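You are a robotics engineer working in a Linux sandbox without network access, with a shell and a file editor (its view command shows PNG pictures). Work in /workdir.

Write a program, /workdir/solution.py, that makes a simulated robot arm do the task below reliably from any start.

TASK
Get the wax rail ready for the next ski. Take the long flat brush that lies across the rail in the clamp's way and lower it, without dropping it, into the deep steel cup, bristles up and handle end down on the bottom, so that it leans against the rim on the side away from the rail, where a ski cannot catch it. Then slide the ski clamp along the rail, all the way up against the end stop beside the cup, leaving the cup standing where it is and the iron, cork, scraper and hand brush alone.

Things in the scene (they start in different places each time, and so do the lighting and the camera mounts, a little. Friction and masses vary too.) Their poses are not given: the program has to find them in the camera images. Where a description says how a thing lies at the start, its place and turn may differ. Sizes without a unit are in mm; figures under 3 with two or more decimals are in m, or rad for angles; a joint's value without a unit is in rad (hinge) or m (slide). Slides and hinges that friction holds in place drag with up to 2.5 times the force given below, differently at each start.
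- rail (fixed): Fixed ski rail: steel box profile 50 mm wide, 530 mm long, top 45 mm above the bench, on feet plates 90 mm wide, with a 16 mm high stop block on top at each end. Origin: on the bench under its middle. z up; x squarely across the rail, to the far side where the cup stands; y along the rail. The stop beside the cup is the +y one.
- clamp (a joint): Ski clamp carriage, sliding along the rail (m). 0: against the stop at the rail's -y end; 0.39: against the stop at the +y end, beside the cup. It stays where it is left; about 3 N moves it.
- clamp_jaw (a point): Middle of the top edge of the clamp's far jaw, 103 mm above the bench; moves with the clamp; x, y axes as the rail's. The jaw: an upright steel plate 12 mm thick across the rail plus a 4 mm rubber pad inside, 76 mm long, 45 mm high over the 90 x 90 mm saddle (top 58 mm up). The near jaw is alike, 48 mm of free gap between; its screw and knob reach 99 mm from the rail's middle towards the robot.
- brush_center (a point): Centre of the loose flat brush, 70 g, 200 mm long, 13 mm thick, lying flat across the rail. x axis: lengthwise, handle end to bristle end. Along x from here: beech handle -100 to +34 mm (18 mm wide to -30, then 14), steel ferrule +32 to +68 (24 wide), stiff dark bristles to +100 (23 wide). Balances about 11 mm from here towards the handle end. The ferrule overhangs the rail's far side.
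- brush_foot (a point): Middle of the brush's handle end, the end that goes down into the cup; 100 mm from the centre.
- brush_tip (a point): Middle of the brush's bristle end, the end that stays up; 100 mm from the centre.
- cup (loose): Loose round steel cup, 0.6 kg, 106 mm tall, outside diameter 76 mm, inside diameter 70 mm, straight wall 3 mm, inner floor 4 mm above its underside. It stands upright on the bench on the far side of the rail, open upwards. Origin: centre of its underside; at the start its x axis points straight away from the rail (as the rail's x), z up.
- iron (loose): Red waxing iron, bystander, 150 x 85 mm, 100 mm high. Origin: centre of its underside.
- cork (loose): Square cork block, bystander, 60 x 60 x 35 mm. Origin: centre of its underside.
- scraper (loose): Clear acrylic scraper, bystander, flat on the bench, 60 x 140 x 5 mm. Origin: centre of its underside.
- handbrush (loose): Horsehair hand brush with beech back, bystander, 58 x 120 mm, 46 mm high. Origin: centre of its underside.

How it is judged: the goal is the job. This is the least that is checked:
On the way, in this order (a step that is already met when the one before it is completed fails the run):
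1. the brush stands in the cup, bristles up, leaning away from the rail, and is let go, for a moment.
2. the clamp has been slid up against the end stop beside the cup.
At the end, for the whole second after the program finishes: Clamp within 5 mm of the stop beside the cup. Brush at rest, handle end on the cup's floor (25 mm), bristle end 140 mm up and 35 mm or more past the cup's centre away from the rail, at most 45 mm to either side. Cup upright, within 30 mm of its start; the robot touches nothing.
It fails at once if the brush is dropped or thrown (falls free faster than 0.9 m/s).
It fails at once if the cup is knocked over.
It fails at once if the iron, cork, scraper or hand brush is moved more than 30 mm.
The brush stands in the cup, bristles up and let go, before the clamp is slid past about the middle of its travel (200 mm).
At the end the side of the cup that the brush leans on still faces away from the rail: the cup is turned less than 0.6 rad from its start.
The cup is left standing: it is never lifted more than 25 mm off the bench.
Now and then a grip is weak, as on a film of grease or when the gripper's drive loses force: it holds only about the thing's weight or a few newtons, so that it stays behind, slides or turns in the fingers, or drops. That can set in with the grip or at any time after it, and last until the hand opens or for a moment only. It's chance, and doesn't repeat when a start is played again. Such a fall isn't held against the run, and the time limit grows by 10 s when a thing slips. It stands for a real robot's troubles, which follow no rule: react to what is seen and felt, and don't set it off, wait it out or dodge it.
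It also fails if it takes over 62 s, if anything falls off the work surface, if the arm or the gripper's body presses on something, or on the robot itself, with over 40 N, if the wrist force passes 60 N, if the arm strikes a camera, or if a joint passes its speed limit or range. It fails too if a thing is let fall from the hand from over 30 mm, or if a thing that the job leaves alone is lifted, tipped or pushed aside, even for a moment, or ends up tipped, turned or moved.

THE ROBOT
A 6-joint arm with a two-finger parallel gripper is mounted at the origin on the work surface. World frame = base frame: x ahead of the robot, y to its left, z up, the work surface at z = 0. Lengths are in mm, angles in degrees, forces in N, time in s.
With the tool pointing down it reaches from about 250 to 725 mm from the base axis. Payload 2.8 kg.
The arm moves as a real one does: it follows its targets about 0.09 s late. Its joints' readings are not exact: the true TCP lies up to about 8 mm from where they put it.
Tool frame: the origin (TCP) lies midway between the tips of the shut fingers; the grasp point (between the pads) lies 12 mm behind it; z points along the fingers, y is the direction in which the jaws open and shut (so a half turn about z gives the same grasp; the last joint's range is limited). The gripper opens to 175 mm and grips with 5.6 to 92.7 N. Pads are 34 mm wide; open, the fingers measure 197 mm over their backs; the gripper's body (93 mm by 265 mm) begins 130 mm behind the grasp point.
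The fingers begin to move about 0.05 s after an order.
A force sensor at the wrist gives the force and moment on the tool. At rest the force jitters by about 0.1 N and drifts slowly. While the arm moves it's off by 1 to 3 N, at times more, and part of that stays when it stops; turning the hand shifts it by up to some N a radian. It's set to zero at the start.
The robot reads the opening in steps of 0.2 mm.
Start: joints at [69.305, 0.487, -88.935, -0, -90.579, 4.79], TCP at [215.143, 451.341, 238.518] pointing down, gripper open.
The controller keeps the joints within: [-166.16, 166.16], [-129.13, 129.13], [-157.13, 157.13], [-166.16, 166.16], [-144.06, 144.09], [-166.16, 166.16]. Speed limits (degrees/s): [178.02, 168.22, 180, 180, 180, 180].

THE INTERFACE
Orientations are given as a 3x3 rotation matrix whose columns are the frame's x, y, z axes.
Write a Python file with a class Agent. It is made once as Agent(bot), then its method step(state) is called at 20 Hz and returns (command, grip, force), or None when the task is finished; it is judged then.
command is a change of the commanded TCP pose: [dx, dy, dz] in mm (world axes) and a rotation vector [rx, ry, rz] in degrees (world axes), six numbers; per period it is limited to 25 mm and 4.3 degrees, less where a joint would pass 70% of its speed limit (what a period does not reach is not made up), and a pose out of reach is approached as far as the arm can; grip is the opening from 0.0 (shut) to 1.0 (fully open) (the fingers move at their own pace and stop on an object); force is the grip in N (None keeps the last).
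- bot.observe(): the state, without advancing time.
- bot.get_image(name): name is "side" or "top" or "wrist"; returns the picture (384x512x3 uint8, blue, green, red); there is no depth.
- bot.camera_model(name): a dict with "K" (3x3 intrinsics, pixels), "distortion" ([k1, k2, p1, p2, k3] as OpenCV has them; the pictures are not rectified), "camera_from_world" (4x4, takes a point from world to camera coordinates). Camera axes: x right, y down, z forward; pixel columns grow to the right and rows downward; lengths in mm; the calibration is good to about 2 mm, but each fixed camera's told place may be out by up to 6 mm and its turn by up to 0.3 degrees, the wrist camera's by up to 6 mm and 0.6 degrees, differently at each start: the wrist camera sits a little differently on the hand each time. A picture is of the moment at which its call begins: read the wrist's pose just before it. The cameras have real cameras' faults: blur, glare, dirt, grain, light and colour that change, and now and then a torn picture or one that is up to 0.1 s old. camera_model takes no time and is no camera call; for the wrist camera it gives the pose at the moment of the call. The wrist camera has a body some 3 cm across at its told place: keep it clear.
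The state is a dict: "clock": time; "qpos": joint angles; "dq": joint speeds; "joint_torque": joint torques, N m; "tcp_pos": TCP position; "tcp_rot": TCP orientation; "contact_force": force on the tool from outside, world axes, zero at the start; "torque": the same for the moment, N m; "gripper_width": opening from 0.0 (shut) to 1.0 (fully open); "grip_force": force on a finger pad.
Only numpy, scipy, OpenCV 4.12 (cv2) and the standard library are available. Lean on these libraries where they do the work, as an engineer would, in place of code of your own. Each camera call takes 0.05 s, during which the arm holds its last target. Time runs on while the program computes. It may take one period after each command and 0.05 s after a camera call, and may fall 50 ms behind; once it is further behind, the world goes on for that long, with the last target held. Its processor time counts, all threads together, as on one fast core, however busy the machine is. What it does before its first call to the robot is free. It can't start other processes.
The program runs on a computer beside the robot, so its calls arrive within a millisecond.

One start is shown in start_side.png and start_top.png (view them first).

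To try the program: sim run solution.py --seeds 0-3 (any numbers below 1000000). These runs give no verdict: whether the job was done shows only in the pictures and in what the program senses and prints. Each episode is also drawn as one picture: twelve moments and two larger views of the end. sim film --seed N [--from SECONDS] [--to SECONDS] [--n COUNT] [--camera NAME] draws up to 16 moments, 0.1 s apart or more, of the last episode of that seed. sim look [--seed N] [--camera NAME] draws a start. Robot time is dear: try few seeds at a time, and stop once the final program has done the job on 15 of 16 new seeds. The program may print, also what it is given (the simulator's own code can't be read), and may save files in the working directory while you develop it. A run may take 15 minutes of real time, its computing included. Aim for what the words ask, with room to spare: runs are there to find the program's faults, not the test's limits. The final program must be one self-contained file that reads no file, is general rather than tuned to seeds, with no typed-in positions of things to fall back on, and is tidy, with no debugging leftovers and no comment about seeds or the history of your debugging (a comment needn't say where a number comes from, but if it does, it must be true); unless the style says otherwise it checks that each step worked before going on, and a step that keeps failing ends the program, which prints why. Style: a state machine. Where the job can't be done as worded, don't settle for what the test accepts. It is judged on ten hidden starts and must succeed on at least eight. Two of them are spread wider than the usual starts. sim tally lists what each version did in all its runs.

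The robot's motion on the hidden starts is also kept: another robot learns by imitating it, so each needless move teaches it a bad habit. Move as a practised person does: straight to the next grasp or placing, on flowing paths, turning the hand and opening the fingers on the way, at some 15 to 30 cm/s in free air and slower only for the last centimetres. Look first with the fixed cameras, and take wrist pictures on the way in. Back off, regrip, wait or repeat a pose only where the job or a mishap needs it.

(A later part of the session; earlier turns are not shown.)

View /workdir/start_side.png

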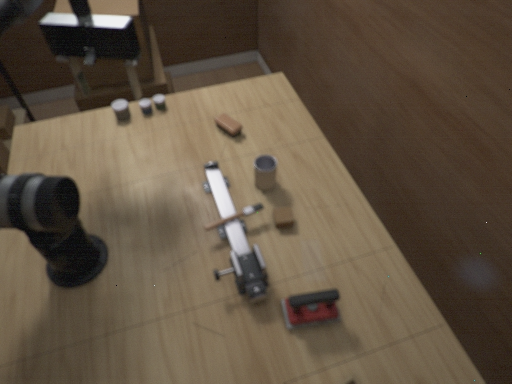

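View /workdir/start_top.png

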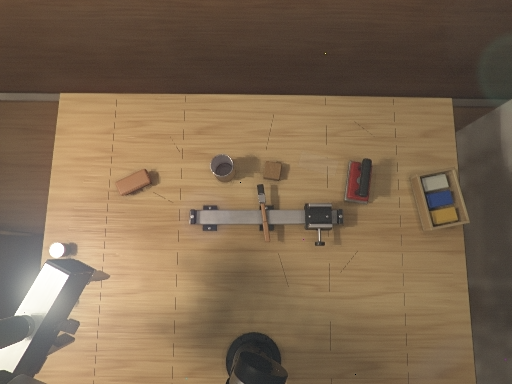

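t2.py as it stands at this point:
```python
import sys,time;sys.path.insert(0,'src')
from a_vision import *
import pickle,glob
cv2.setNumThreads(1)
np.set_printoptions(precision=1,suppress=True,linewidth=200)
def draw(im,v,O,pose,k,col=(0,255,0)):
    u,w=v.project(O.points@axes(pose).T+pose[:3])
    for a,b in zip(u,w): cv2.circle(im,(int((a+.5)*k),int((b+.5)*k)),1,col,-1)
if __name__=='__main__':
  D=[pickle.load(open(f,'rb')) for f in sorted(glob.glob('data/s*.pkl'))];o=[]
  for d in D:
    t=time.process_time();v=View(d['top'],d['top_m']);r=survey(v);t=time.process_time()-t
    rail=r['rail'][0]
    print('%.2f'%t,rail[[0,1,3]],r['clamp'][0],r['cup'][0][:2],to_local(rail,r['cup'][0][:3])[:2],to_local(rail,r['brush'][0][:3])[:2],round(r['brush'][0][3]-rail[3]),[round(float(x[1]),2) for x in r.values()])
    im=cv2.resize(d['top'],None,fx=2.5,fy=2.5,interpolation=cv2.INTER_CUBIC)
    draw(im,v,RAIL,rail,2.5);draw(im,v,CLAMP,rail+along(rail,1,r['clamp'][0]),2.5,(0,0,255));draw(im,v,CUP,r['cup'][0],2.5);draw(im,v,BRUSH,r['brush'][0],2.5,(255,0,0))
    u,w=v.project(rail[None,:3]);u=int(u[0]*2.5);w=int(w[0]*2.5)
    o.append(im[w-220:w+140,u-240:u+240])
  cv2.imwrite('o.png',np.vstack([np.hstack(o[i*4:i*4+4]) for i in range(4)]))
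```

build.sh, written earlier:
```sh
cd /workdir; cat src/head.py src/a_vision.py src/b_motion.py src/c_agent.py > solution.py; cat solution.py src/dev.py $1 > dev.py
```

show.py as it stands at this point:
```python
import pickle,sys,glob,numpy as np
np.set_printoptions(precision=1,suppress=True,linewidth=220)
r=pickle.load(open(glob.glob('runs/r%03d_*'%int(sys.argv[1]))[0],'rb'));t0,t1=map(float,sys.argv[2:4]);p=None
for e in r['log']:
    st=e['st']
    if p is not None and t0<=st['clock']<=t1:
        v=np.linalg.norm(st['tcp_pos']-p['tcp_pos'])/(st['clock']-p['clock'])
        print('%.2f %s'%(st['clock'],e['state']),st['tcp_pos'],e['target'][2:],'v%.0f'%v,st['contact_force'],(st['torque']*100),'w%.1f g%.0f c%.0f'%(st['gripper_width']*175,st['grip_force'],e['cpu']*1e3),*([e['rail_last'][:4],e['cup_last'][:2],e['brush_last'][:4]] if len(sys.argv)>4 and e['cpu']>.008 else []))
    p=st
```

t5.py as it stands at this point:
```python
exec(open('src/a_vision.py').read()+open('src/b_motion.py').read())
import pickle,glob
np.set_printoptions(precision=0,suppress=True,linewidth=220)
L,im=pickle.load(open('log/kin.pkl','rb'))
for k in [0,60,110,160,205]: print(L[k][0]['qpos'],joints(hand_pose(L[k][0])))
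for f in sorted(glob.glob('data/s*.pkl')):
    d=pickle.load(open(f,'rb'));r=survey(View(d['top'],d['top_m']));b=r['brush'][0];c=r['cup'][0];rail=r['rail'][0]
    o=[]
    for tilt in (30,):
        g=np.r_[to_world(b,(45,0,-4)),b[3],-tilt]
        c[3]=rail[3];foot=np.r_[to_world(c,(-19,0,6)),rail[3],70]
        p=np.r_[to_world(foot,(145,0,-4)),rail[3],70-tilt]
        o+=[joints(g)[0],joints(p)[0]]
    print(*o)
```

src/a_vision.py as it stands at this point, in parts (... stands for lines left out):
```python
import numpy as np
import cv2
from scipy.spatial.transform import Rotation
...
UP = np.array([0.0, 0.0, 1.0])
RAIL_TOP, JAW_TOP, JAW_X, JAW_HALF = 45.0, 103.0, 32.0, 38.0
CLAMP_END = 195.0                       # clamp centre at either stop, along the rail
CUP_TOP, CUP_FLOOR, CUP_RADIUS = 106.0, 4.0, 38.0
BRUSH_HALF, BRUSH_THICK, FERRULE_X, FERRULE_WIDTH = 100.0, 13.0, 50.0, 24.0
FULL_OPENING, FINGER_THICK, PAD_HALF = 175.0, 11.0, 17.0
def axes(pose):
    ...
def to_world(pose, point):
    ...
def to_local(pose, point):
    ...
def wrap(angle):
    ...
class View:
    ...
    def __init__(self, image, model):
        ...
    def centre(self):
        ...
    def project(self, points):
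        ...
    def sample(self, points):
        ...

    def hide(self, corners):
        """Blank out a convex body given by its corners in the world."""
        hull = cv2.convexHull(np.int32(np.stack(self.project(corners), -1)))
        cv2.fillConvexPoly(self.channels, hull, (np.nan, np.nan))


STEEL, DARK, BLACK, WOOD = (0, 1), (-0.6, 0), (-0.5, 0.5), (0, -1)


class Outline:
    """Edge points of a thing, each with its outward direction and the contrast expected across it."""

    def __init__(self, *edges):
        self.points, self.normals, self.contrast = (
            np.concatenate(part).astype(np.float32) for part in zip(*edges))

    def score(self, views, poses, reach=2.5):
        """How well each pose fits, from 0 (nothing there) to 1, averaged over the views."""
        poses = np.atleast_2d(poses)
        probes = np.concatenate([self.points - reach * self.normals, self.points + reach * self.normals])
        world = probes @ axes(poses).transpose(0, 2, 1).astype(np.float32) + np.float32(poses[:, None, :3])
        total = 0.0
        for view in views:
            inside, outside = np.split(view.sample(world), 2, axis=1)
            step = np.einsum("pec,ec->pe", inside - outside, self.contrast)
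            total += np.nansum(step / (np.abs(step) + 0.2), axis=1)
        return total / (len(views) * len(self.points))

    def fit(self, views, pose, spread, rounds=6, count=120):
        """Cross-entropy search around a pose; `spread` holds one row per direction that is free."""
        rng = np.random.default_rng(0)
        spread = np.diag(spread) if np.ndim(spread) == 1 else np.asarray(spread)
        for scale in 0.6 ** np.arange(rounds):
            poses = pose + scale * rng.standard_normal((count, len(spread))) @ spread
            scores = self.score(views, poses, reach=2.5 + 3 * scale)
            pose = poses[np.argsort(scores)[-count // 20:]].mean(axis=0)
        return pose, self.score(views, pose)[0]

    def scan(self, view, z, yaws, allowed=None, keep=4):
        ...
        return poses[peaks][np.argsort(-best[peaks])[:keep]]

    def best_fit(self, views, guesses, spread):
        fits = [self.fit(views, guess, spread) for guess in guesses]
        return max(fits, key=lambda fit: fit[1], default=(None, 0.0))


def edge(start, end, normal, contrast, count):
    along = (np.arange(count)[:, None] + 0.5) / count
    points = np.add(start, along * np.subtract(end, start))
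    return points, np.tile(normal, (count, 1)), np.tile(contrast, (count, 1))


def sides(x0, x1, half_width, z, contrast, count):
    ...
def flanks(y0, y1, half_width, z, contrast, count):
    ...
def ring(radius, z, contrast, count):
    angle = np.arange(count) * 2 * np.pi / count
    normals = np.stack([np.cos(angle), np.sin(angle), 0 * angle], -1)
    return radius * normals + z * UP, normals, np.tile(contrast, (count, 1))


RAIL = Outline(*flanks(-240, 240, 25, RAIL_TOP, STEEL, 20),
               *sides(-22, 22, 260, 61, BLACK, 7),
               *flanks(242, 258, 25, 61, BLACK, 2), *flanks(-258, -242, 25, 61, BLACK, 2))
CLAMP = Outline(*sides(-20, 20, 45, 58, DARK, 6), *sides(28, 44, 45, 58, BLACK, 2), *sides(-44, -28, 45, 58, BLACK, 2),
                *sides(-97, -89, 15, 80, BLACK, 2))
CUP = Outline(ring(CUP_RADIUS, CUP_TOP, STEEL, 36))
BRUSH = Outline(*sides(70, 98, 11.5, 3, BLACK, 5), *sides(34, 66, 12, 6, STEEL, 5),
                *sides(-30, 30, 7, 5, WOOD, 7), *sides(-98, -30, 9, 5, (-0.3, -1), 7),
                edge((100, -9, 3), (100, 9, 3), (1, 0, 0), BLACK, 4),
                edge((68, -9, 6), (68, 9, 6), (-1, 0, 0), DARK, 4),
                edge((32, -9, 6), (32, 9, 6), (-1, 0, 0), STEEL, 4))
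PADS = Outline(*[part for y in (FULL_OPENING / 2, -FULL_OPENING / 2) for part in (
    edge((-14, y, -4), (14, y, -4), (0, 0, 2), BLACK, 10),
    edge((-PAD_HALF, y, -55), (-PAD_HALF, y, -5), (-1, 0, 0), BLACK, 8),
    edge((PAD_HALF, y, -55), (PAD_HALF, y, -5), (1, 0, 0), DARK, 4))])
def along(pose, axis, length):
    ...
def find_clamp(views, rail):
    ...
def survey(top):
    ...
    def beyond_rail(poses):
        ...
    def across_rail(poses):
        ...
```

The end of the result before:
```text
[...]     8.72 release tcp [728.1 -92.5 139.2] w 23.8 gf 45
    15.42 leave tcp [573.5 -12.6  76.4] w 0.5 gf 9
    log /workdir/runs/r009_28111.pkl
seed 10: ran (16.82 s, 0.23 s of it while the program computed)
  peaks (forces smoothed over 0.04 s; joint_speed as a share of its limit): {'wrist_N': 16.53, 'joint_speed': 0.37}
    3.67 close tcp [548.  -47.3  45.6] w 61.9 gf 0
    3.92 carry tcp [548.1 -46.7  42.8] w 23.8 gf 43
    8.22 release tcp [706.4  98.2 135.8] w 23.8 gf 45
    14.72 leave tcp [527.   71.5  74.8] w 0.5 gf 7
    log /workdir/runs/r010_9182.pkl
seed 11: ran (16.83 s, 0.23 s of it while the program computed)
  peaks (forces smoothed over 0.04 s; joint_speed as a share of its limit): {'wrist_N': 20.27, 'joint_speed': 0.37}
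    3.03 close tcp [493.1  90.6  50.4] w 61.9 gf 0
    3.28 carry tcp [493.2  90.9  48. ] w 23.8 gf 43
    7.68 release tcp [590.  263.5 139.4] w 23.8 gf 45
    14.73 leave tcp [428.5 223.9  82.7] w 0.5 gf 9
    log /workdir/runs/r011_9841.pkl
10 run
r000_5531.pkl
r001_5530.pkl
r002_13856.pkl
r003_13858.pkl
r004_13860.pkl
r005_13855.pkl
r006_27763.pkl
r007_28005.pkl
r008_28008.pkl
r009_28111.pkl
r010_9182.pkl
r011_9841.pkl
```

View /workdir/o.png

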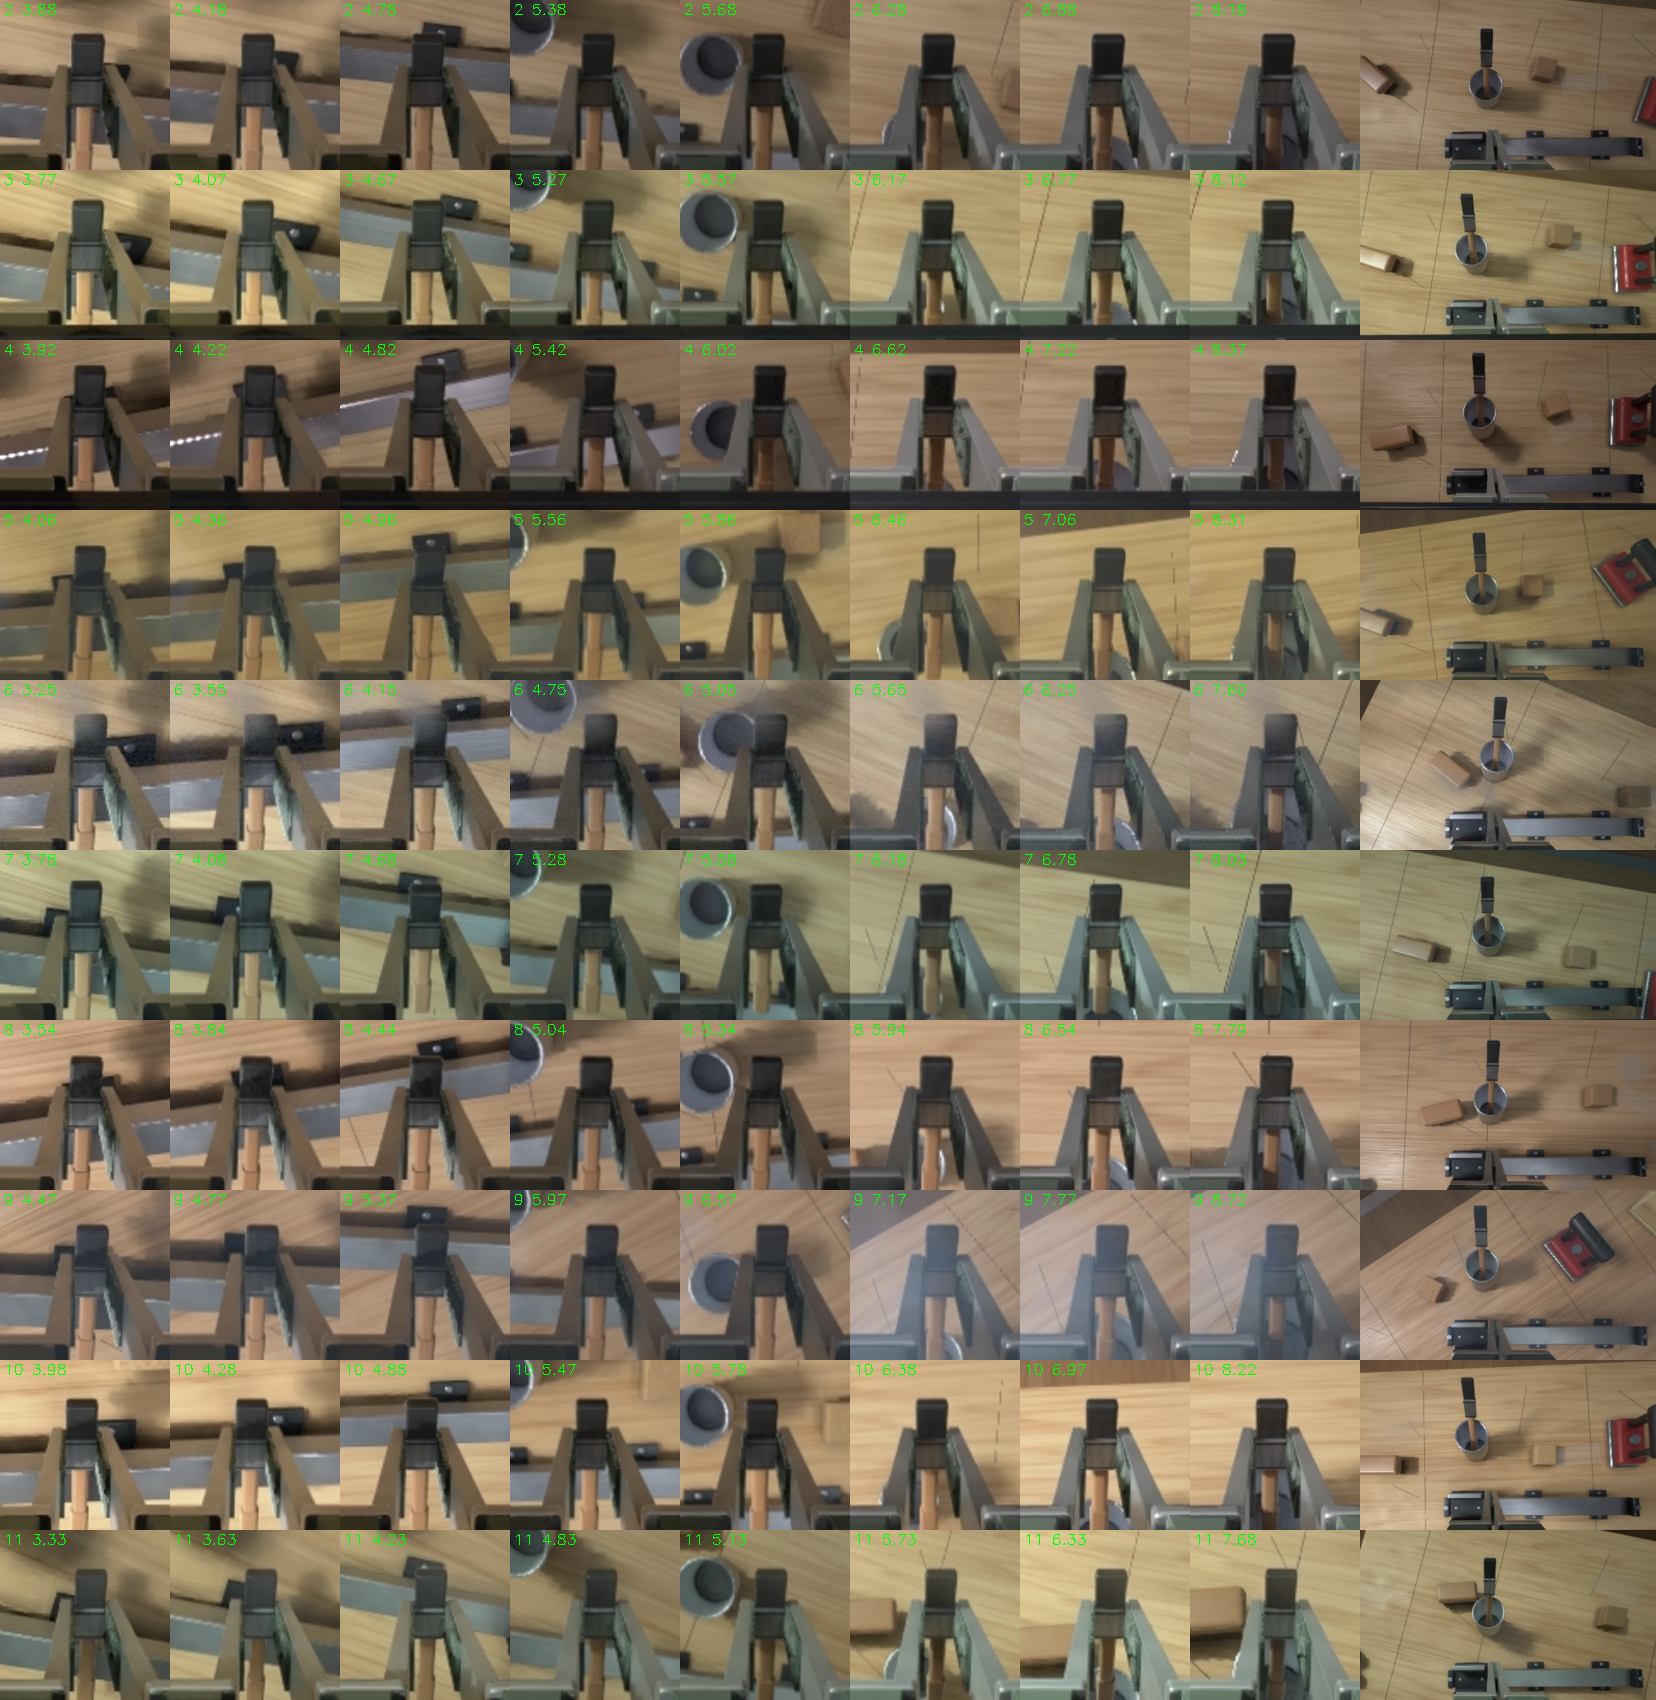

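```bash
cd /workdir; cat > t6.py <<'E'
import pickle,sys,glob,time
exec(open('solution.py').read())
np.set_printoptions(precision=1,suppress=True,linewidth=220)
class B:
    def __init__(s,e):s.e=e
    def observe(s):return s.e['st']
    def camera_model(s,n):return s.e['m']
    def get_image(s,n):return s.e['im']
def load(k): return pickle.load(open(glob.glob('runs/r%03d_*'%k)[0],'rb'))
def mkview(r,e):
    a=Agent(B(e));a.camera_offset=r['log'][-1]['cam'];return a.view(e['name'])
if __name__=='__main__':
  o=[]
  for k in range(12):
    r=load(k);L=r['log'];e=L[-1]
    rel=[x for x in L if x['state']=='release'][0];cl=[x for x in L if x['state']=='carry'][0];lv=[x for x in L if x['state']=='leave'][0]
    print(k,'cam',e['cam'],'rail',e['rail'][:4],'graspz %.1f rel-grasp %.1f'%(cl['st']['tcp_pos'][2],rel['st']['tcp_pos'][2]-cl['st']['tcp_pos'][2]),'relz %.1f'%rel['st']['tcp_pos'][2],'stop',to_local(e['rail'],lv['st']['tcp_pos']))
    Z=[]
    for im in r['im']:
        if im['state']=='reach':
            v=mkview(r,im);p,s=RAIL.fit([v],e['rail'],[4,4,4,.6,0],rounds=8,count=400);Z.append('%.1f(%.2f)'%(p[2],s))
    print('     ',*Z)
    if k in(5,7,0,11):
        from t2 import draw
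        I=cv2.resize(im['im'],None,fx=1,fy=1)
        im=[x for x in r['im'] if x['state']=='reach'][-2];v=mkview(r,im);p,s=RAIL.fit([v],e['rail'],[4,4,4,.6,0],rounds=8,count=400)
        I=cv2.resize(im['im'],None,fx=3.5,fy=3.5,interpolation=cv2.INTER_CUBIC);draw(I,v,RAIL,p,3.5);draw(I,v,BRUSH,e['brush'],3.5,(0,0,255));draw(I,v,CUP,e['cup'],3.5,(0,0,255));o.append(I[350:880])
  cv2.imwrite('o.png',np.vstack(o))
E
python3 t6.py
```

View /workdir/o.png

```text
0 cam [-2.8  0.2 -1.5] rail [463.  -71.6  -4.5 -11.6] graspz 43.8 rel-grasp 92.0 relz 135.7 stop [ 33.4 145.4  81.6]
      -4.4(0.31) -4.0(0.41) -6.1(0.42) -7.5(0.43) -8.6(0.31) -6.0(0.35) -4.4(0.29) -5.2(0.28)
1 cam [-0.8 -5.  -0.4] rail [460.3  52.1  -3.1 -14.9] graspz 45.4 rel-grasp 92.3 relz 137.7 stop [ 31.9 148.1  80.2]
      -4.2(0.31) 0.7(0.40) -2.1(0.41) -3.0(0.41) -3.7(0.40) -3.8(0.38) -3.0(0.31) -2.7(0.28)
2 cam [ 0.8 -1.2 -2.4] rail [463.  -91.7  -3.6   7.1] graspz 44.8 rel-grasp 90.8 relz 135.6 stop [ 33.1 148.4  81.3]
      -11.5(0.25) -4.3(0.29) -2.7(0.38) -3.8(0.41) -6.2(0.39) -7.3(0.38) -0.0(0.34) -0.6(0.28)
3 cam [ 1.8 -0.7  4.5] rail [495.5 -72.7  -3.3   8.7] graspz 45.1 rel-grasp 90.4 relz 135.5 stop [ 33.9 146.6  81.9]
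      -4.6(0.28) -11.4(0.32) -1.7(0.40) -1.7(0.42) -3.5(0.41) -5.7(0.40) -4.2(0.38) -3.2(0.31)
4 cam [5.5 0.4 2. ] rail [478.4 -38.   -3.9   1.1] graspz 46.7 rel-grasp 90.8 relz 137.5 stop [ 32.3 149.3  80.8]
      2.1(0.42) 0.4(0.45) -1.9(0.46) -4.9(0.45) -4.4(0.42) -4.0(0.40) -3.8(0.36)
5 cam [-3.7  0.3  0.9] rail [472.  -53.8  -3.8  -7.4] graspz 51.5 rel-grasp 93.6 relz 145.1 stop [ 32.3 150.1  80.5]
      4.5(0.34) 1.8(0.34) -1.3(0.26) -3.5(0.40) -4.0(0.34) -5.3(0.34) -4.4(0.27)
6 cam [ 0.6  0.8 -3.7] rail [508.5  90.3  -3.5  24.8] graspz 44.8 rel-grasp 90.4 relz 135.2 stop [ 33.4 147.9  81.6]
      -10.0(0.29) 0.6(0.39) -1.7(0.39) -3.8(0.39) -4.5(0.34) -8.7(0.34) -3.8(0.31) -2.8(0.30)
7 cam [ 0.1 -2.  -1.3] rail [554.   28.3  -0.6  11.9] graspz 49.5 rel-grasp 93.4 relz 142.9 stop [ 32.5 149.3  80.5]
      8.4(0.31) 3.3(0.35) 0.5(0.38) 4.2(0.40) -3.9(0.41) -2.5(0.39) 4.0(0.34) -0.8(0.31)
8 cam [-0.9 -2.9 -1.5] rail [442.8 108.6  -6.    1.6] graspz 44.4 rel-grasp 92.8 relz 137.2 stop [ 32.  151.2  80.4]
      -8.8(0.35) 1.0(0.42) -2.8(0.43) -4.3(0.47) -9.6(0.42) -8.2(0.40) -6.0(0.35) -4.6(0.29)
9 cam [ 1.4  1.9 -0.5] rail [ 465.  -119.8   -4.2  -33.1] graspz 44.6 rel-grasp 94.3 relz 138.9 stop [ 32.3 149.1  80.6]
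      1.2(0.39) -1.6(0.39) -4.6(0.36) -5.9(0.39) -4.0(0.39) -4.3(0.36) -3.5(0.30)
10 cam [-2.5 -5.1  3.4] rail [491.3 -74.2  -5.9  -1.2] graspz 42.8 rel-grasp 92.8 relz 135.6 stop [ 32.6 146.5  80.8]
      -1.9(0.36) -2.5(0.42) -4.5(0.45) -6.1(0.47) -6.3(0.45) -6.0(0.44) -16.2(0.41) -3.3(0.35)
11 cam [-3.8  1.7  2.6] rail [433.4  66.5   0.9  13.8] graspz 48.0 rel-grasp 91.0 relz 138.9 stop [ 32.9 153.9  81.8]
      -0.7(0.20) 1.0(0.25) -2.0(0.32) 1.0(0.40) -1.3(0.39) 4.3(0.36) 3.0(0.32) -1.7(0.29)
```

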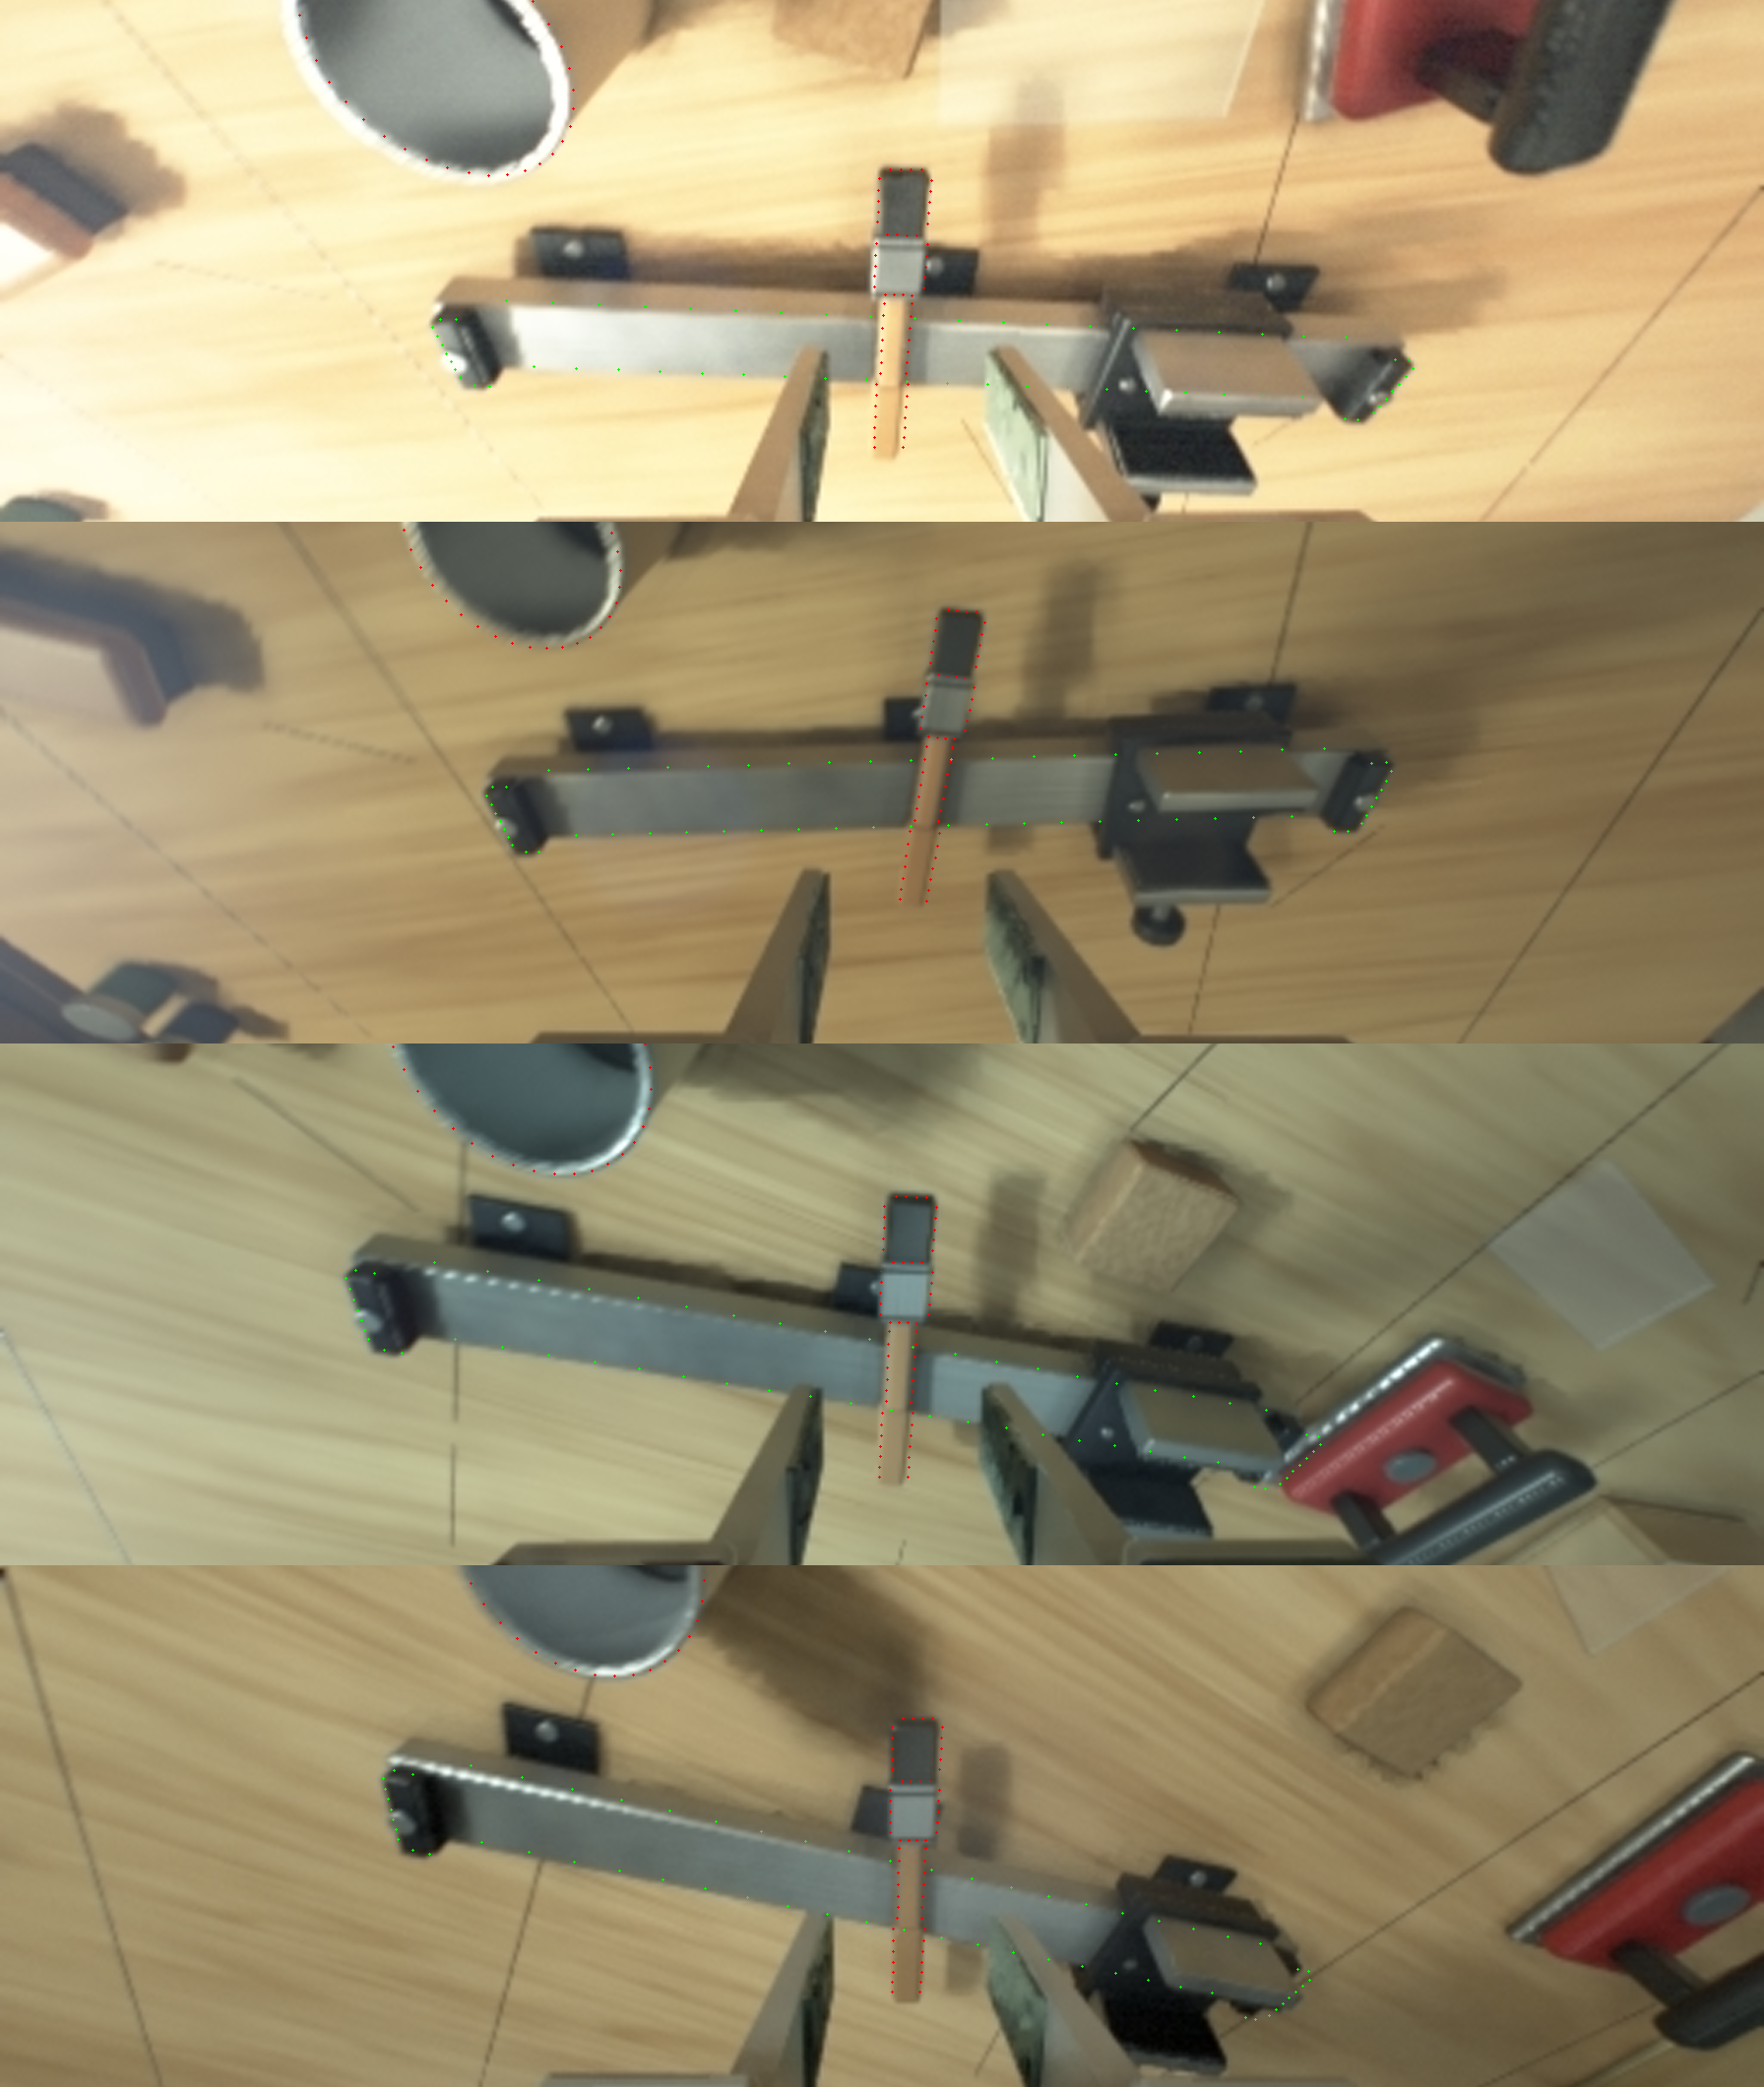

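```bash
cd /workdir; python3 - <<'E'
s=open('src/a_vision.py').read()
a=s.index('    def score(self, views');b=s.index('    def fit(self')
s=s[:a]+'''    def probes(self, view, poses, reach):
        """Points just inside the edges, then points just outside, in the thing's own frame."""
        return np.concatenate([self.points - reach * self.normals, self.points + reach * self.normals])

    def score(self, views, poses, reach=2.5):
        """How well each pose fits, from 0 (nothing there) to 1, averaged over the views."""
        poses = np.atleast_2d(poses)
        turn, place = np.float32(axes(poses).transpose(0, 2, 1)), np.float32(poses[:, None, :3])
        total = 0.0
        for view in views:
            inside, outside = np.split(view.sample(self.probes(view, poses, reach) @ turn + place), 2, axis=1)
            step = np.einsum("pec,ec->pe", inside - outside, self.contrast)
            total += np.nansum(step / (np.abs(step) + 0.2), axis=1)
        return total / (len(views) * len(self.points))

'''+s[b:]
s=s.replace('''def edge(start''','''class RodOutline(Outline):
    """Outline of a flat rod along x. Its edges move round it to the silhouette that each view sees."""

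    def probes(self, view, poses, reach):
        sight = np.einsum("pi,pij->pj", view.centre - to_world(poses, (FERRULE_X, 0, 0)), axes(poses))
        sight = np.float32(sight / np.linalg.norm(sight, axis=1, keepdims=True))[:, None]
        facing = sight * np.float32([0, 1, 1])
        facing /= np.linalg.norm(facing, axis=2, keepdims=True) + 1e-6
        sideways = np.cross(facing, np.float32([1, 0, 0]))
        x, y, thick = self.points.T[:, :, None]
        on_end, on_side = self.normals.T[:2, :, None]
        width = np.where(on_side != 0, np.abs(y), np.float32(FERRULE_WIDTH / 2))
        breadth, depth = (np.abs(d[..., 1:2]) * width + np.abs(d[..., 2:]) * thick for d in (sideways, facing))
        tip_hides = np.where((x == BRUSH_HALF) & (sight[..., :1] > 0), np.float32(-1), np.float32(1))
        points = (x * np.float32([1, 0, 0]) + on_side * breadth * sideways
                  + np.abs(on_end) * (y * breadth / width * sideways + tip_hides * depth * facing))
        normals = on_side * sideways + on_end * np.cross(sideways, sight)
        return np.concatenate([points - reach * normals, points + reach * normals], axis=1)


def edge(start''')
s=s.replace('''*flanks(-258, -242, 25, 61, BLACK, 2))''','''*flanks(-258, -242, 25, 61, BLACK, 2),
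               *[edge((x - 6, foot + 25 * s, 4), (x + 6, foot + 25 * s, 4), (0, s, 0), BLACK, 2)
                 for x in (38, -38) for foot in (-200, 0, 200) for s in (1, -1)])''')
a=s.index('BRUSH = Outline');b=s.index('PADS =')
s=s[:a]+'''BRUSH = RodOutline(*sides(70, 98, 11.5, 5.5, BLACK, 5), *sides(34, 66, 12, 6.5, STEEL, 5),
                   *sides(-30, 30, 7, 6, BEECH, 7), *sides(-98, -30, 9, 6, BEECH, 7),
                   edge((100, -9, 5), (100, 9, 5), (1, 0, 0), BLACK, 5),
                   edge((68, -9, 6.5), (68, 9, 6.5), (-1, 0, 0), DARK, 3),
                   edge((32, -6, 6.5), (32, 6, 6.5), (-1, 0, 0), STEEL, 4))
'''+s[b:]
s=s.replace("STEEL, DARK, BLACK, WOOD = (0, 1), (-0.6, 0), (-0.5, 0.5), (0, -1)","# Contrast from outside to inside an edge, as weights on the two channels.\nSTEEL, DARK, BLACK, BEECH = (0, 1), (-0.6, 0), (-0.6, 0.4), (-0.3, -0.9)")
open('src/a_vision.py','w').write(s)
E
sh build.sh; python3 t2.py; python3 t6.py; cat > t7.py <<'E'
from t6 import *
for k in range(12):
    r=load(k);e=r['log'][-1];o=[];ref=None
    for im in r['im']:
        if im['state']=='carry' and im['name']=='wrist':
            v=mkview(r,im);h=hand_pose(im['st'])
            T,S=np.meshgrid(np.arange(-10,60,1.5),np.arange(-8,30,1.5));T=T.ravel();S=S.ravel()
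            P=h+np.outer(T+e['tilt'],[0,0,0,0,1]);P[:,:3]-=np.einsum('pij,pj->pi',axes(P),np.c_[46+S,0*S,0*S-4])
            sc=BRUSH.score([v],P,2);i=sc.argmax()
            if ref is None: ref=np.where(abs(T)<1,sc,-1).argmax();near=(abs(T-T[ref])<4)&(abs(S-S[ref])<3.1)
            o.append('%d,%d(%.0f/%.0f)'%(T[i],S[i],sc[near].max()*100,sc[i]*100))
    print(k,*o)
E
python3 t7.py
```

```text
0.99 [468.1 -68.4 -12.4] -137.0 [675.1  67.3] [172.9 177.1] [18.3 22.5] 3 [0.34, 0.42, 0.31, 0.39]
0.81 [461.3  64.5 -15.2] -172.0 [650.9 190.9] [149.9 171.6] [13.3 36.9] 4 [0.39, 0.48, 0.37, 0.37]
0.84 [480.5 -44.9  -7.1] -153.0 [663.5  92.8] [164.7 159.1] [16.4 -5.6] -6 [0.42, 0.4, 0.46, 0.41]
1.05 [482.2 -29.9   1. ] -188.0 [653.2 139. ] [174.1 165.7] [12.3  8.7] -14 [0.38, 0.48, 0.4, 0.37]
1.08 [464.1 -89.7   6.9] -187.0 [596.3  76.9] [151.2 149.5] [14.2 13.6] 10 [0.36, 0.35, 0.36, 0.36]
1.07 [494.3 -66.3   7.9] -151.0 [628.6 136.9] [161.1 182.7] [13.  34.4] 14 [0.39, 0.38, 0.37, 0.38]
1.08 [509.1  95.4  24.6] -125.0 [610.  280.8] [168.8 126.7] [ 9.5 44.1] -6 [0.43, 0.51, 0.44, 0.46]
1.10 [552.5  33.1  11.7] -171.0 [679.5 204.5] [159.  142.2] [ 19.8 -16.4] 12 [0.4, 0.51, 0.42, 0.39]
1.09 [445.8 114.7   1.8] -134.0 [601.2 258.2] [159.9 138.4] [10.5 13.7] -12 [0.41, 0.45, 0.43, 0.41]
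1.15 [ 473.9 -111.2  -33.2] -165.0 [704.8 -65.4] [168.1 164.8] [ 8.2 -7.2] 5 [0.39, 0.49, 0.45, 0.41]
1.13 [491.4 -66.2  -1.8] -159.0 [668.5 104.5] [171.6 176.2] [ 8.8 27.5] -1 [0.4, 0.37, 0.49, 0.43]
1.17 [425.2  80.2  14.2] -184.0 [549.9 262.1] [165.5 145.7] [ 18.8 -11.8] 16 [0.28, 0.34, 0.25, 0.33]
1.14 [511.9 -80.1   7.8] -195.0 [649.8  71.8] [157.3 131.9] [20.6 -9.7] 0 [0.41, 0.34, 0.45, 0.4]
0.87 [489.3 -59.5  -3.8] -186.0 [672.4  68.7] [174.2 140.2] [19.7 23. ] 16 [0.35, 0.32, 0.43, 0.38]
0.76 [511.  -65.4   7.1] -148.0 [651.9 124.3] [163.4 170.7] [13.6 31.6] 1 [0.38, 0.43, 0.43, 0.39]
0.88 [532.5   0.4  13.2] -155.0 [662.8 210.3] [174.9 174.6] [ 9.8 28.4] 1 [0.42, 0.47, 0.43, 0.4]
0 cam [-2.8  0.2 -1.5] rail [463.  -71.6  -4.5 -11.6] graspz 43.8 rel-grasp 92.0 relz 135.7 stop [ 33.4 145.4  81.6]
      -9.9(0.29) -3.5(0.35) -4.3(0.37) -6.8(0.40) -10.5(0.21) -4.3(0.31) -4.0(0.27) -3.4(0.26)
1 cam [-0.8 -5.  -0.4] rail [460.3  52.1  -3.1 -14.9] graspz 45.4 rel-grasp 92.3 relz 137.7 stop [ 31.9 148.1  80.2]
      0.2(0.31) -2.0(0.37) -1.7(0.38) -4.1(0.36) -2.7(0.35) -3.7(0.36) -2.9(0.30) -2.5(0.26)
2 cam [ 0.8 -1.2 -2.4] rail [463.  -91.7  -3.6   7.1] graspz 44.8 rel-grasp 90.8 relz 135.6 stop [ 33.1 148.4  81.3]
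      0.2(0.29) -5.1(0.34) -1.9(0.36) -2.2(0.36) -5.7(0.36) -7.8(0.37) -3.8(0.33) -2.7(0.25)
3 cam [ 1.8 -0.7  4.5] rail [495.5 -72.7  -3.3   8.7] graspz 45.1 rel-grasp 90.4 relz 135.5 stop [ 33.9 146.6  81.9]
      2.7(0.25) -3.0(0.30) -0.1(0.38) -2.5(0.39) -2.8(0.36) -4.8(0.36) -3.6(0.36) -2.9(0.31)
4 cam [5.5 0.4 2. ] rail [478.4 -38.   -3.9   1.1] graspz 46.7 rel-grasp 90.8 relz 137.5 stop [ 32.3 149.3  80.8]
      1.1(0.42) -1.9(0.45) -1.9(0.43) -3.7(0.42) -4.1(0.39) -3.4(0.37) -3.9(0.34)
5 cam [-3.7  0.3  0.9] rail [472.  -53.8  -3.8  -7.4] graspz 51.5 rel-grasp 93.6 relz 145.1 stop [ 32.3 150.1  80.5]
      4.9(0.36) -0.4(0.35) -4.4(0.22) -2.7(0.35) -3.2(0.32) -4.7(0.33) -3.9(0.28)
6 cam [ 0.6  0.8 -3.7] rail [508.5  90.3  -3.5  24.8] graspz 44.8 rel-grasp 90.4 relz 135.2 stop [ 33.4 147.9  81.6]
      6.7(0.30) 0.8(0.37) -1.7(0.36) -3.8(0.35) -4.0(0.34) -9.6(0.32) -3.6(0.29) -2.6(0.27)
7 cam [ 0.1 -2.  -1.3] rail [554.   28.3  -0.6  11.9] graspz 49.5 rel-grasp 93.4 relz 142.9 stop [ 32.5 149.3  80.5]
      6.4(0.32) 2.8(0.35) 0.3(0.39) 4.2(0.37) -3.7(0.35) -3.0(0.37) -3.7(0.31) -1.1(0.29)
8 cam [-0.9 -2.9 -1.5] rail [442.8 108.6  -6.    1.6] graspz 44.4 rel-grasp 92.8 relz 137.2 stop [ 32.  151.2  80.4]
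      -9.7(0.32) 1.2(0.39) -2.2(0.40) -2.7(0.43) -5.0(0.38) -5.8(0.37) -5.8(0.32) -4.3(0.29)
9 cam [ 1.4  1.9 -0.5] rail [ 465.  -119.8   -4.2  -33.1] graspz 44.6 rel-grasp 94.3 relz 138.9 stop [ 32.3 149.1  80.6]
      0.3(0.37) -2.9(0.39) -1.9(0.37) -5.4(0.37) -3.4(0.34) -2.9(0.31) -3.4(0.28)
10 cam [-2.5 -5.1  3.4] rail [491.3 -74.2  -5.9  -1.2] graspz 42.8 rel-grasp 92.8 relz 135.6 stop [ 32.6 146.5  80.8]
      -1.0(0.33) -5.3(0.36) -2.9(0.43) -6.4(0.43) -5.0(0.37) -5.7(0.38) -15.9(0.37) -3.1(0.33)
11 cam [-3.8  1.7  2.6] rail [433.4  66.5   0.9  13.8] graspz 48.0 rel-grasp 91.0 relz 138.9 stop [ 32.9 153.9  81.8]
      8.1(0.22) 5.6(0.29) -1.4(0.32) 1.7(0.38) 0.3(0.35) -1.0(0.34) -2.7(0.32) -1.9(0.30)
0 6,-2(19/19) 8,-3(21/22) 3,-3(18/18) 3,-3(19/19) 8,-3(21/21) 8,-3(23/25) 8,-2(20/21) 8,-3(22/25) 6,-3(18/20) 8,-3(21/23) 8,-3(22/22) 6,0(22/23) 8,-3(23/23)
1 6,-3(28/28) 6,-3(24/25) 11,-6(23/23) 9,-5(27/29) 3,-2(29/29) 12,-8(31/33) 6,-3(26/27) 12,-8(23/26) 12,-8(26/29) 12,-8(28/30) 11,-8(27/28) 11,-5(28/29) 12,-8(25/25)
2 6,-2(22/23) 9,-5(24/24) 12,-5(17/20) 9,-2(20/23) 9,-2(25/26) 11,-6(24/25) 6,-3(24/25) -7,4(25/25) -1,1(27/27) 0,1(31/31) 0,1(31/31) -7,4(27/28) 11,-6(26/26)
3 6,-2(27/28) 6,-2(28/29) 6,-2(22/23) 6,-2(24/25) 6,-3(29/30) 3,-2(31/31) 6,-3(30/30) 11,-8(29/30) 11,-8(29/31) 3,-2(34/34) 11,-8(33/34) 9,-8(33/34) 6,-3(31/32)
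4 8,-3(25/26) 6,-3(23/24) 9,-3(22/26) 9,-3(22/25) 6,-3(26/27) 6,-3(28/29) 9,-6(27/29) 9,-6(26/27) 9,-6(26/29) 11,-8(28/31) 11,-8(28/31) 11,-8(29/31) 11,-8(27/29) 11,-8(27/27)
5 9,-6(21/24) 12,-8(18/20) 2,-6(15/16) 0,-8(19/20) 9,-6(18/20) 9,-6(20/24) 9,-6(18/20) 9,-6(20/23) 9,-6(18/21) 9,-6(19/22) 8,-2(19/22) 8,-2(19/22) 9,-6(20/21)
6 5,-2(21/21) 5,-2(18/18) 8,-2(17/18) 5,-2(18/19) 5,-2(20/20) 5,-2(23/24) 8,-3(18/19) 5,-2(20/21) 8,-2(20/21) 12,-8(19/19) 12,-8(19/20) 12,-8(19/20) 5,-2(21/21)
7 3,-3(26/26) 6,-3(23/24) 8,-8(20/21) 5,-8(22/23) 14,-8(22/26) 14,-8(24/27) 3,-6(23/25) 14,-8(23/25) 14,-8(24/26) 14,-8(25/27) 14,-6(24/29) 14,-6(26/29) 14,-8(24/25)
8 5,-2(26/26) 2,1(22/22) -10,0(21/22) 8,1(23/24) 5,-2(25/25) 8,0(31/32) 9,-3(21/23) 9,-5(28/30) 8,0(28/29) 11,-6(28/30) 12,-8(28/30) 5,-2(29/30) 11,-6(29/31)
9 5,1(22/22) 5,1(18/18) 9,2(14/15) 0,1(18/18) 6,1(18/20) 9,1(24/25) 5,1(20/20) 9,1(22/23) 2,4(16/16) 2,4(16/16) 2,4(16/16) 2,4(18/18) 2,4(18/18) 2,4(19/19)
10 5,1(23/23) 5,1(25/25) 9,0(24/26) 8,0(25/26) 5,1(28/29) 11,-3(33/35) 8,0(24/26) 8,0(25/27) 11,-3(26/28) 14,-8(31/32) 5,1(31/32) 14,-8(32/34) 11,-3(30/32)
11 2,0(20/20) 5,-2(19/20) 3,-3(21/21) 2,-3(23/23) 9,-6(23/24) 9,-6(23/24) 11,-8(22/22) 5,-3(20/20) 11,-8(22/24) 11,-8(23/25) 11,-8(23/25) 11,-8(24/25) 11,-8(22/23)
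```

```bash
cd /workdir; cat > t7.py <<'E'
from t6 import *
TIP=RodOutline(*sides(95,99,11.5,5.5,DARK,2),edge((100,-9,5),(100,9,5),(1,0,0),DARK,6))
for k in range(12):
    r=load(k);e=r['log'][-1];o=[];ref=None
    for im in r['im']:
        if im['state']=='carry' and im['name']=='wrist':
            v=mkview(r,im);h=hand_pose(im['st'])
            S=np.arange(-30,30,.5)
            P=h+np.outer(0*S+e['tilt'],[0,0,0,0,1]);P[:,:3]-=np.einsum('pij,pj->pi',axes(P),np.c_[46+S,0*S,0*S-4])
            sc=TIP.score([v],P,2.5);i=sc.argmax()
            if ref is None: ref=np.where(abs(S)<10,sc,-1).argmax();near=(abs(S-S[ref])<2.1)
            o.append('%4.1f(%2.0f/%3.0f)'%(S[i],sc[near].max()*100,sc[abs(S-S[ref]+9)<2.1].max()*100))
    print(k,*o)
E
python3 t7.py
```

```text
0  4.5(73/ 20)  4.5(73/ 17) -1.5(11/ 32)  8.0(32/ 32)  4.5(74/ 17)  4.5(75/ 24)  4.0(60/ 22)  4.5(71/ 17)  4.5(70/ 18)  4.5(68/ 13)  4.5(67/ 15)  4.5(68/ 21)  4.5(69/ 17)
1  5.0(64/ 20)  4.0(64/ 23)  3.5(39/ 19)  6.0(52/  7)  4.5(68/ 22)  5.0(68/ 24)  5.0(65/ 26)  5.0(63/ 17)  5.0(63/ 18)  5.5(65/ 18)  5.5(64/ 10)  5.5(64/ 12)  5.5(63/ 25)
2  4.0(73/  0)  4.5(73/ 24) -3.0(17/ 44) 16.5(29/ 23)  4.0(74/ 10)  4.5(62/ 11)  5.0(66/ 29)  5.0(74/ 11)  5.0(75/ 15)  5.0(74/ 19)  5.0(75/  8)  5.0(75/ 10)  5.0(75/ 20)
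3  3.5(71/ 27)  3.5(72/  9)  1.5(46/ 15)  1.5(52/ 12)  3.5(73/ 25)  3.5(63/ 16)  4.0(67/ 10)  4.5(73/ 12)  4.0(71/ 24)  4.0(72/ 20)  4.0(73/  9)  4.0(71/ 15)  4.0(73/ 10)
4  4.0(74/ 18)  3.0(70/ 20)  4.0(56/ 41)  3.5(61/ 23)  3.5(70/  7)  4.5(65/ 20)  4.0(72/ 18)  4.5(74/ 24)  4.5(74/ 16)  4.5(73/ -2)  5.0(74/ 19)  4.5(74/ 18)  4.5(74/ 23)  4.5(74/ 19)
5  1.0(70/ 17)  1.5(70/  9) -9.0( 4/ 47) -9.5(25/ 65)  1.0(70/ 11)  3.5(71/ -8)  2.5(53/ 24)  3.5(69/ 10)  3.5(69/  2)  3.5(69/-10)  3.5(68/  7)  3.5(69/  2)  3.5(69/  7)
6  4.5(55/ 16)  3.5(55/ 17) 17.0(16/ 14) 17.0(26/ 16)  4.5(56/ 20)  4.5(57/ 19)  3.5(49/ 13)  4.5(56/ 25)  5.0(54/ 18)  4.5(52/  9)  5.0(53/ 17)  4.5(52/ 16)  4.5(55/ 23)
7  1.5(73/ 27)  1.5(72/ 16) -1.5(39/ 28) 17.0(35/ 38)  4.5(75/ 11)  4.5(71/  5)  3.5(67/  9)  4.5(74/  3)  4.5(72/ 12)  3.5(63/  1)  4.5(72/  4)  3.5(71/  6)  3.5(72/ -3)
8  4.5(73/ 12)  3.0(67/ 23) -8.5(22/ 51) 17.5(27/ 15)  3.5(70/ 16)  5.0(75/ 23)  3.5(64/ 12)  5.0(76/ 16)  5.0(74/ 21)  5.0(74/ 22)  5.0(73/ 22)  5.0(72/ 21)  4.5(74/ 13)
9  6.5(66/ 17)  5.5(64/ 15) -8.5( 8/ 25) -10.0( 9/ 12)  6.0(67/ 19)  6.5(69/ 22)  6.5(56/ 13)  7.0(69/ 19)  6.5(55/ 12)  6.5(56/  7)  6.5(56/ 11)  7.0(59/ 13)  7.0(55/ 10)  6.5(58/ 11)
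10  5.5(76/  7)  5.5(74/ 20)  8.5(40/ 35)  5.0(56/ 22)  5.5(76/ 17)  5.5(76/ 13)  5.5(64/ 26)  6.0(75/ 28)  6.0(74/ 21)  6.5(74/ -6)  6.0(74/ 10)  7.0(74/ 19)  6.0(75/ 14)
11  5.0(57/ 11)  4.5(62/ 16) -1.5(27/ 31) -2.5(37/ 38)  4.5(60/ 10)  4.5(49/ 22)  4.0(65/ 24)  5.0(68/ 32)  5.0(68/ 19)  5.0(68/ 14)  5.5(68/ 18)  5.0(68/ 21)  5.0(69/ 23)
```

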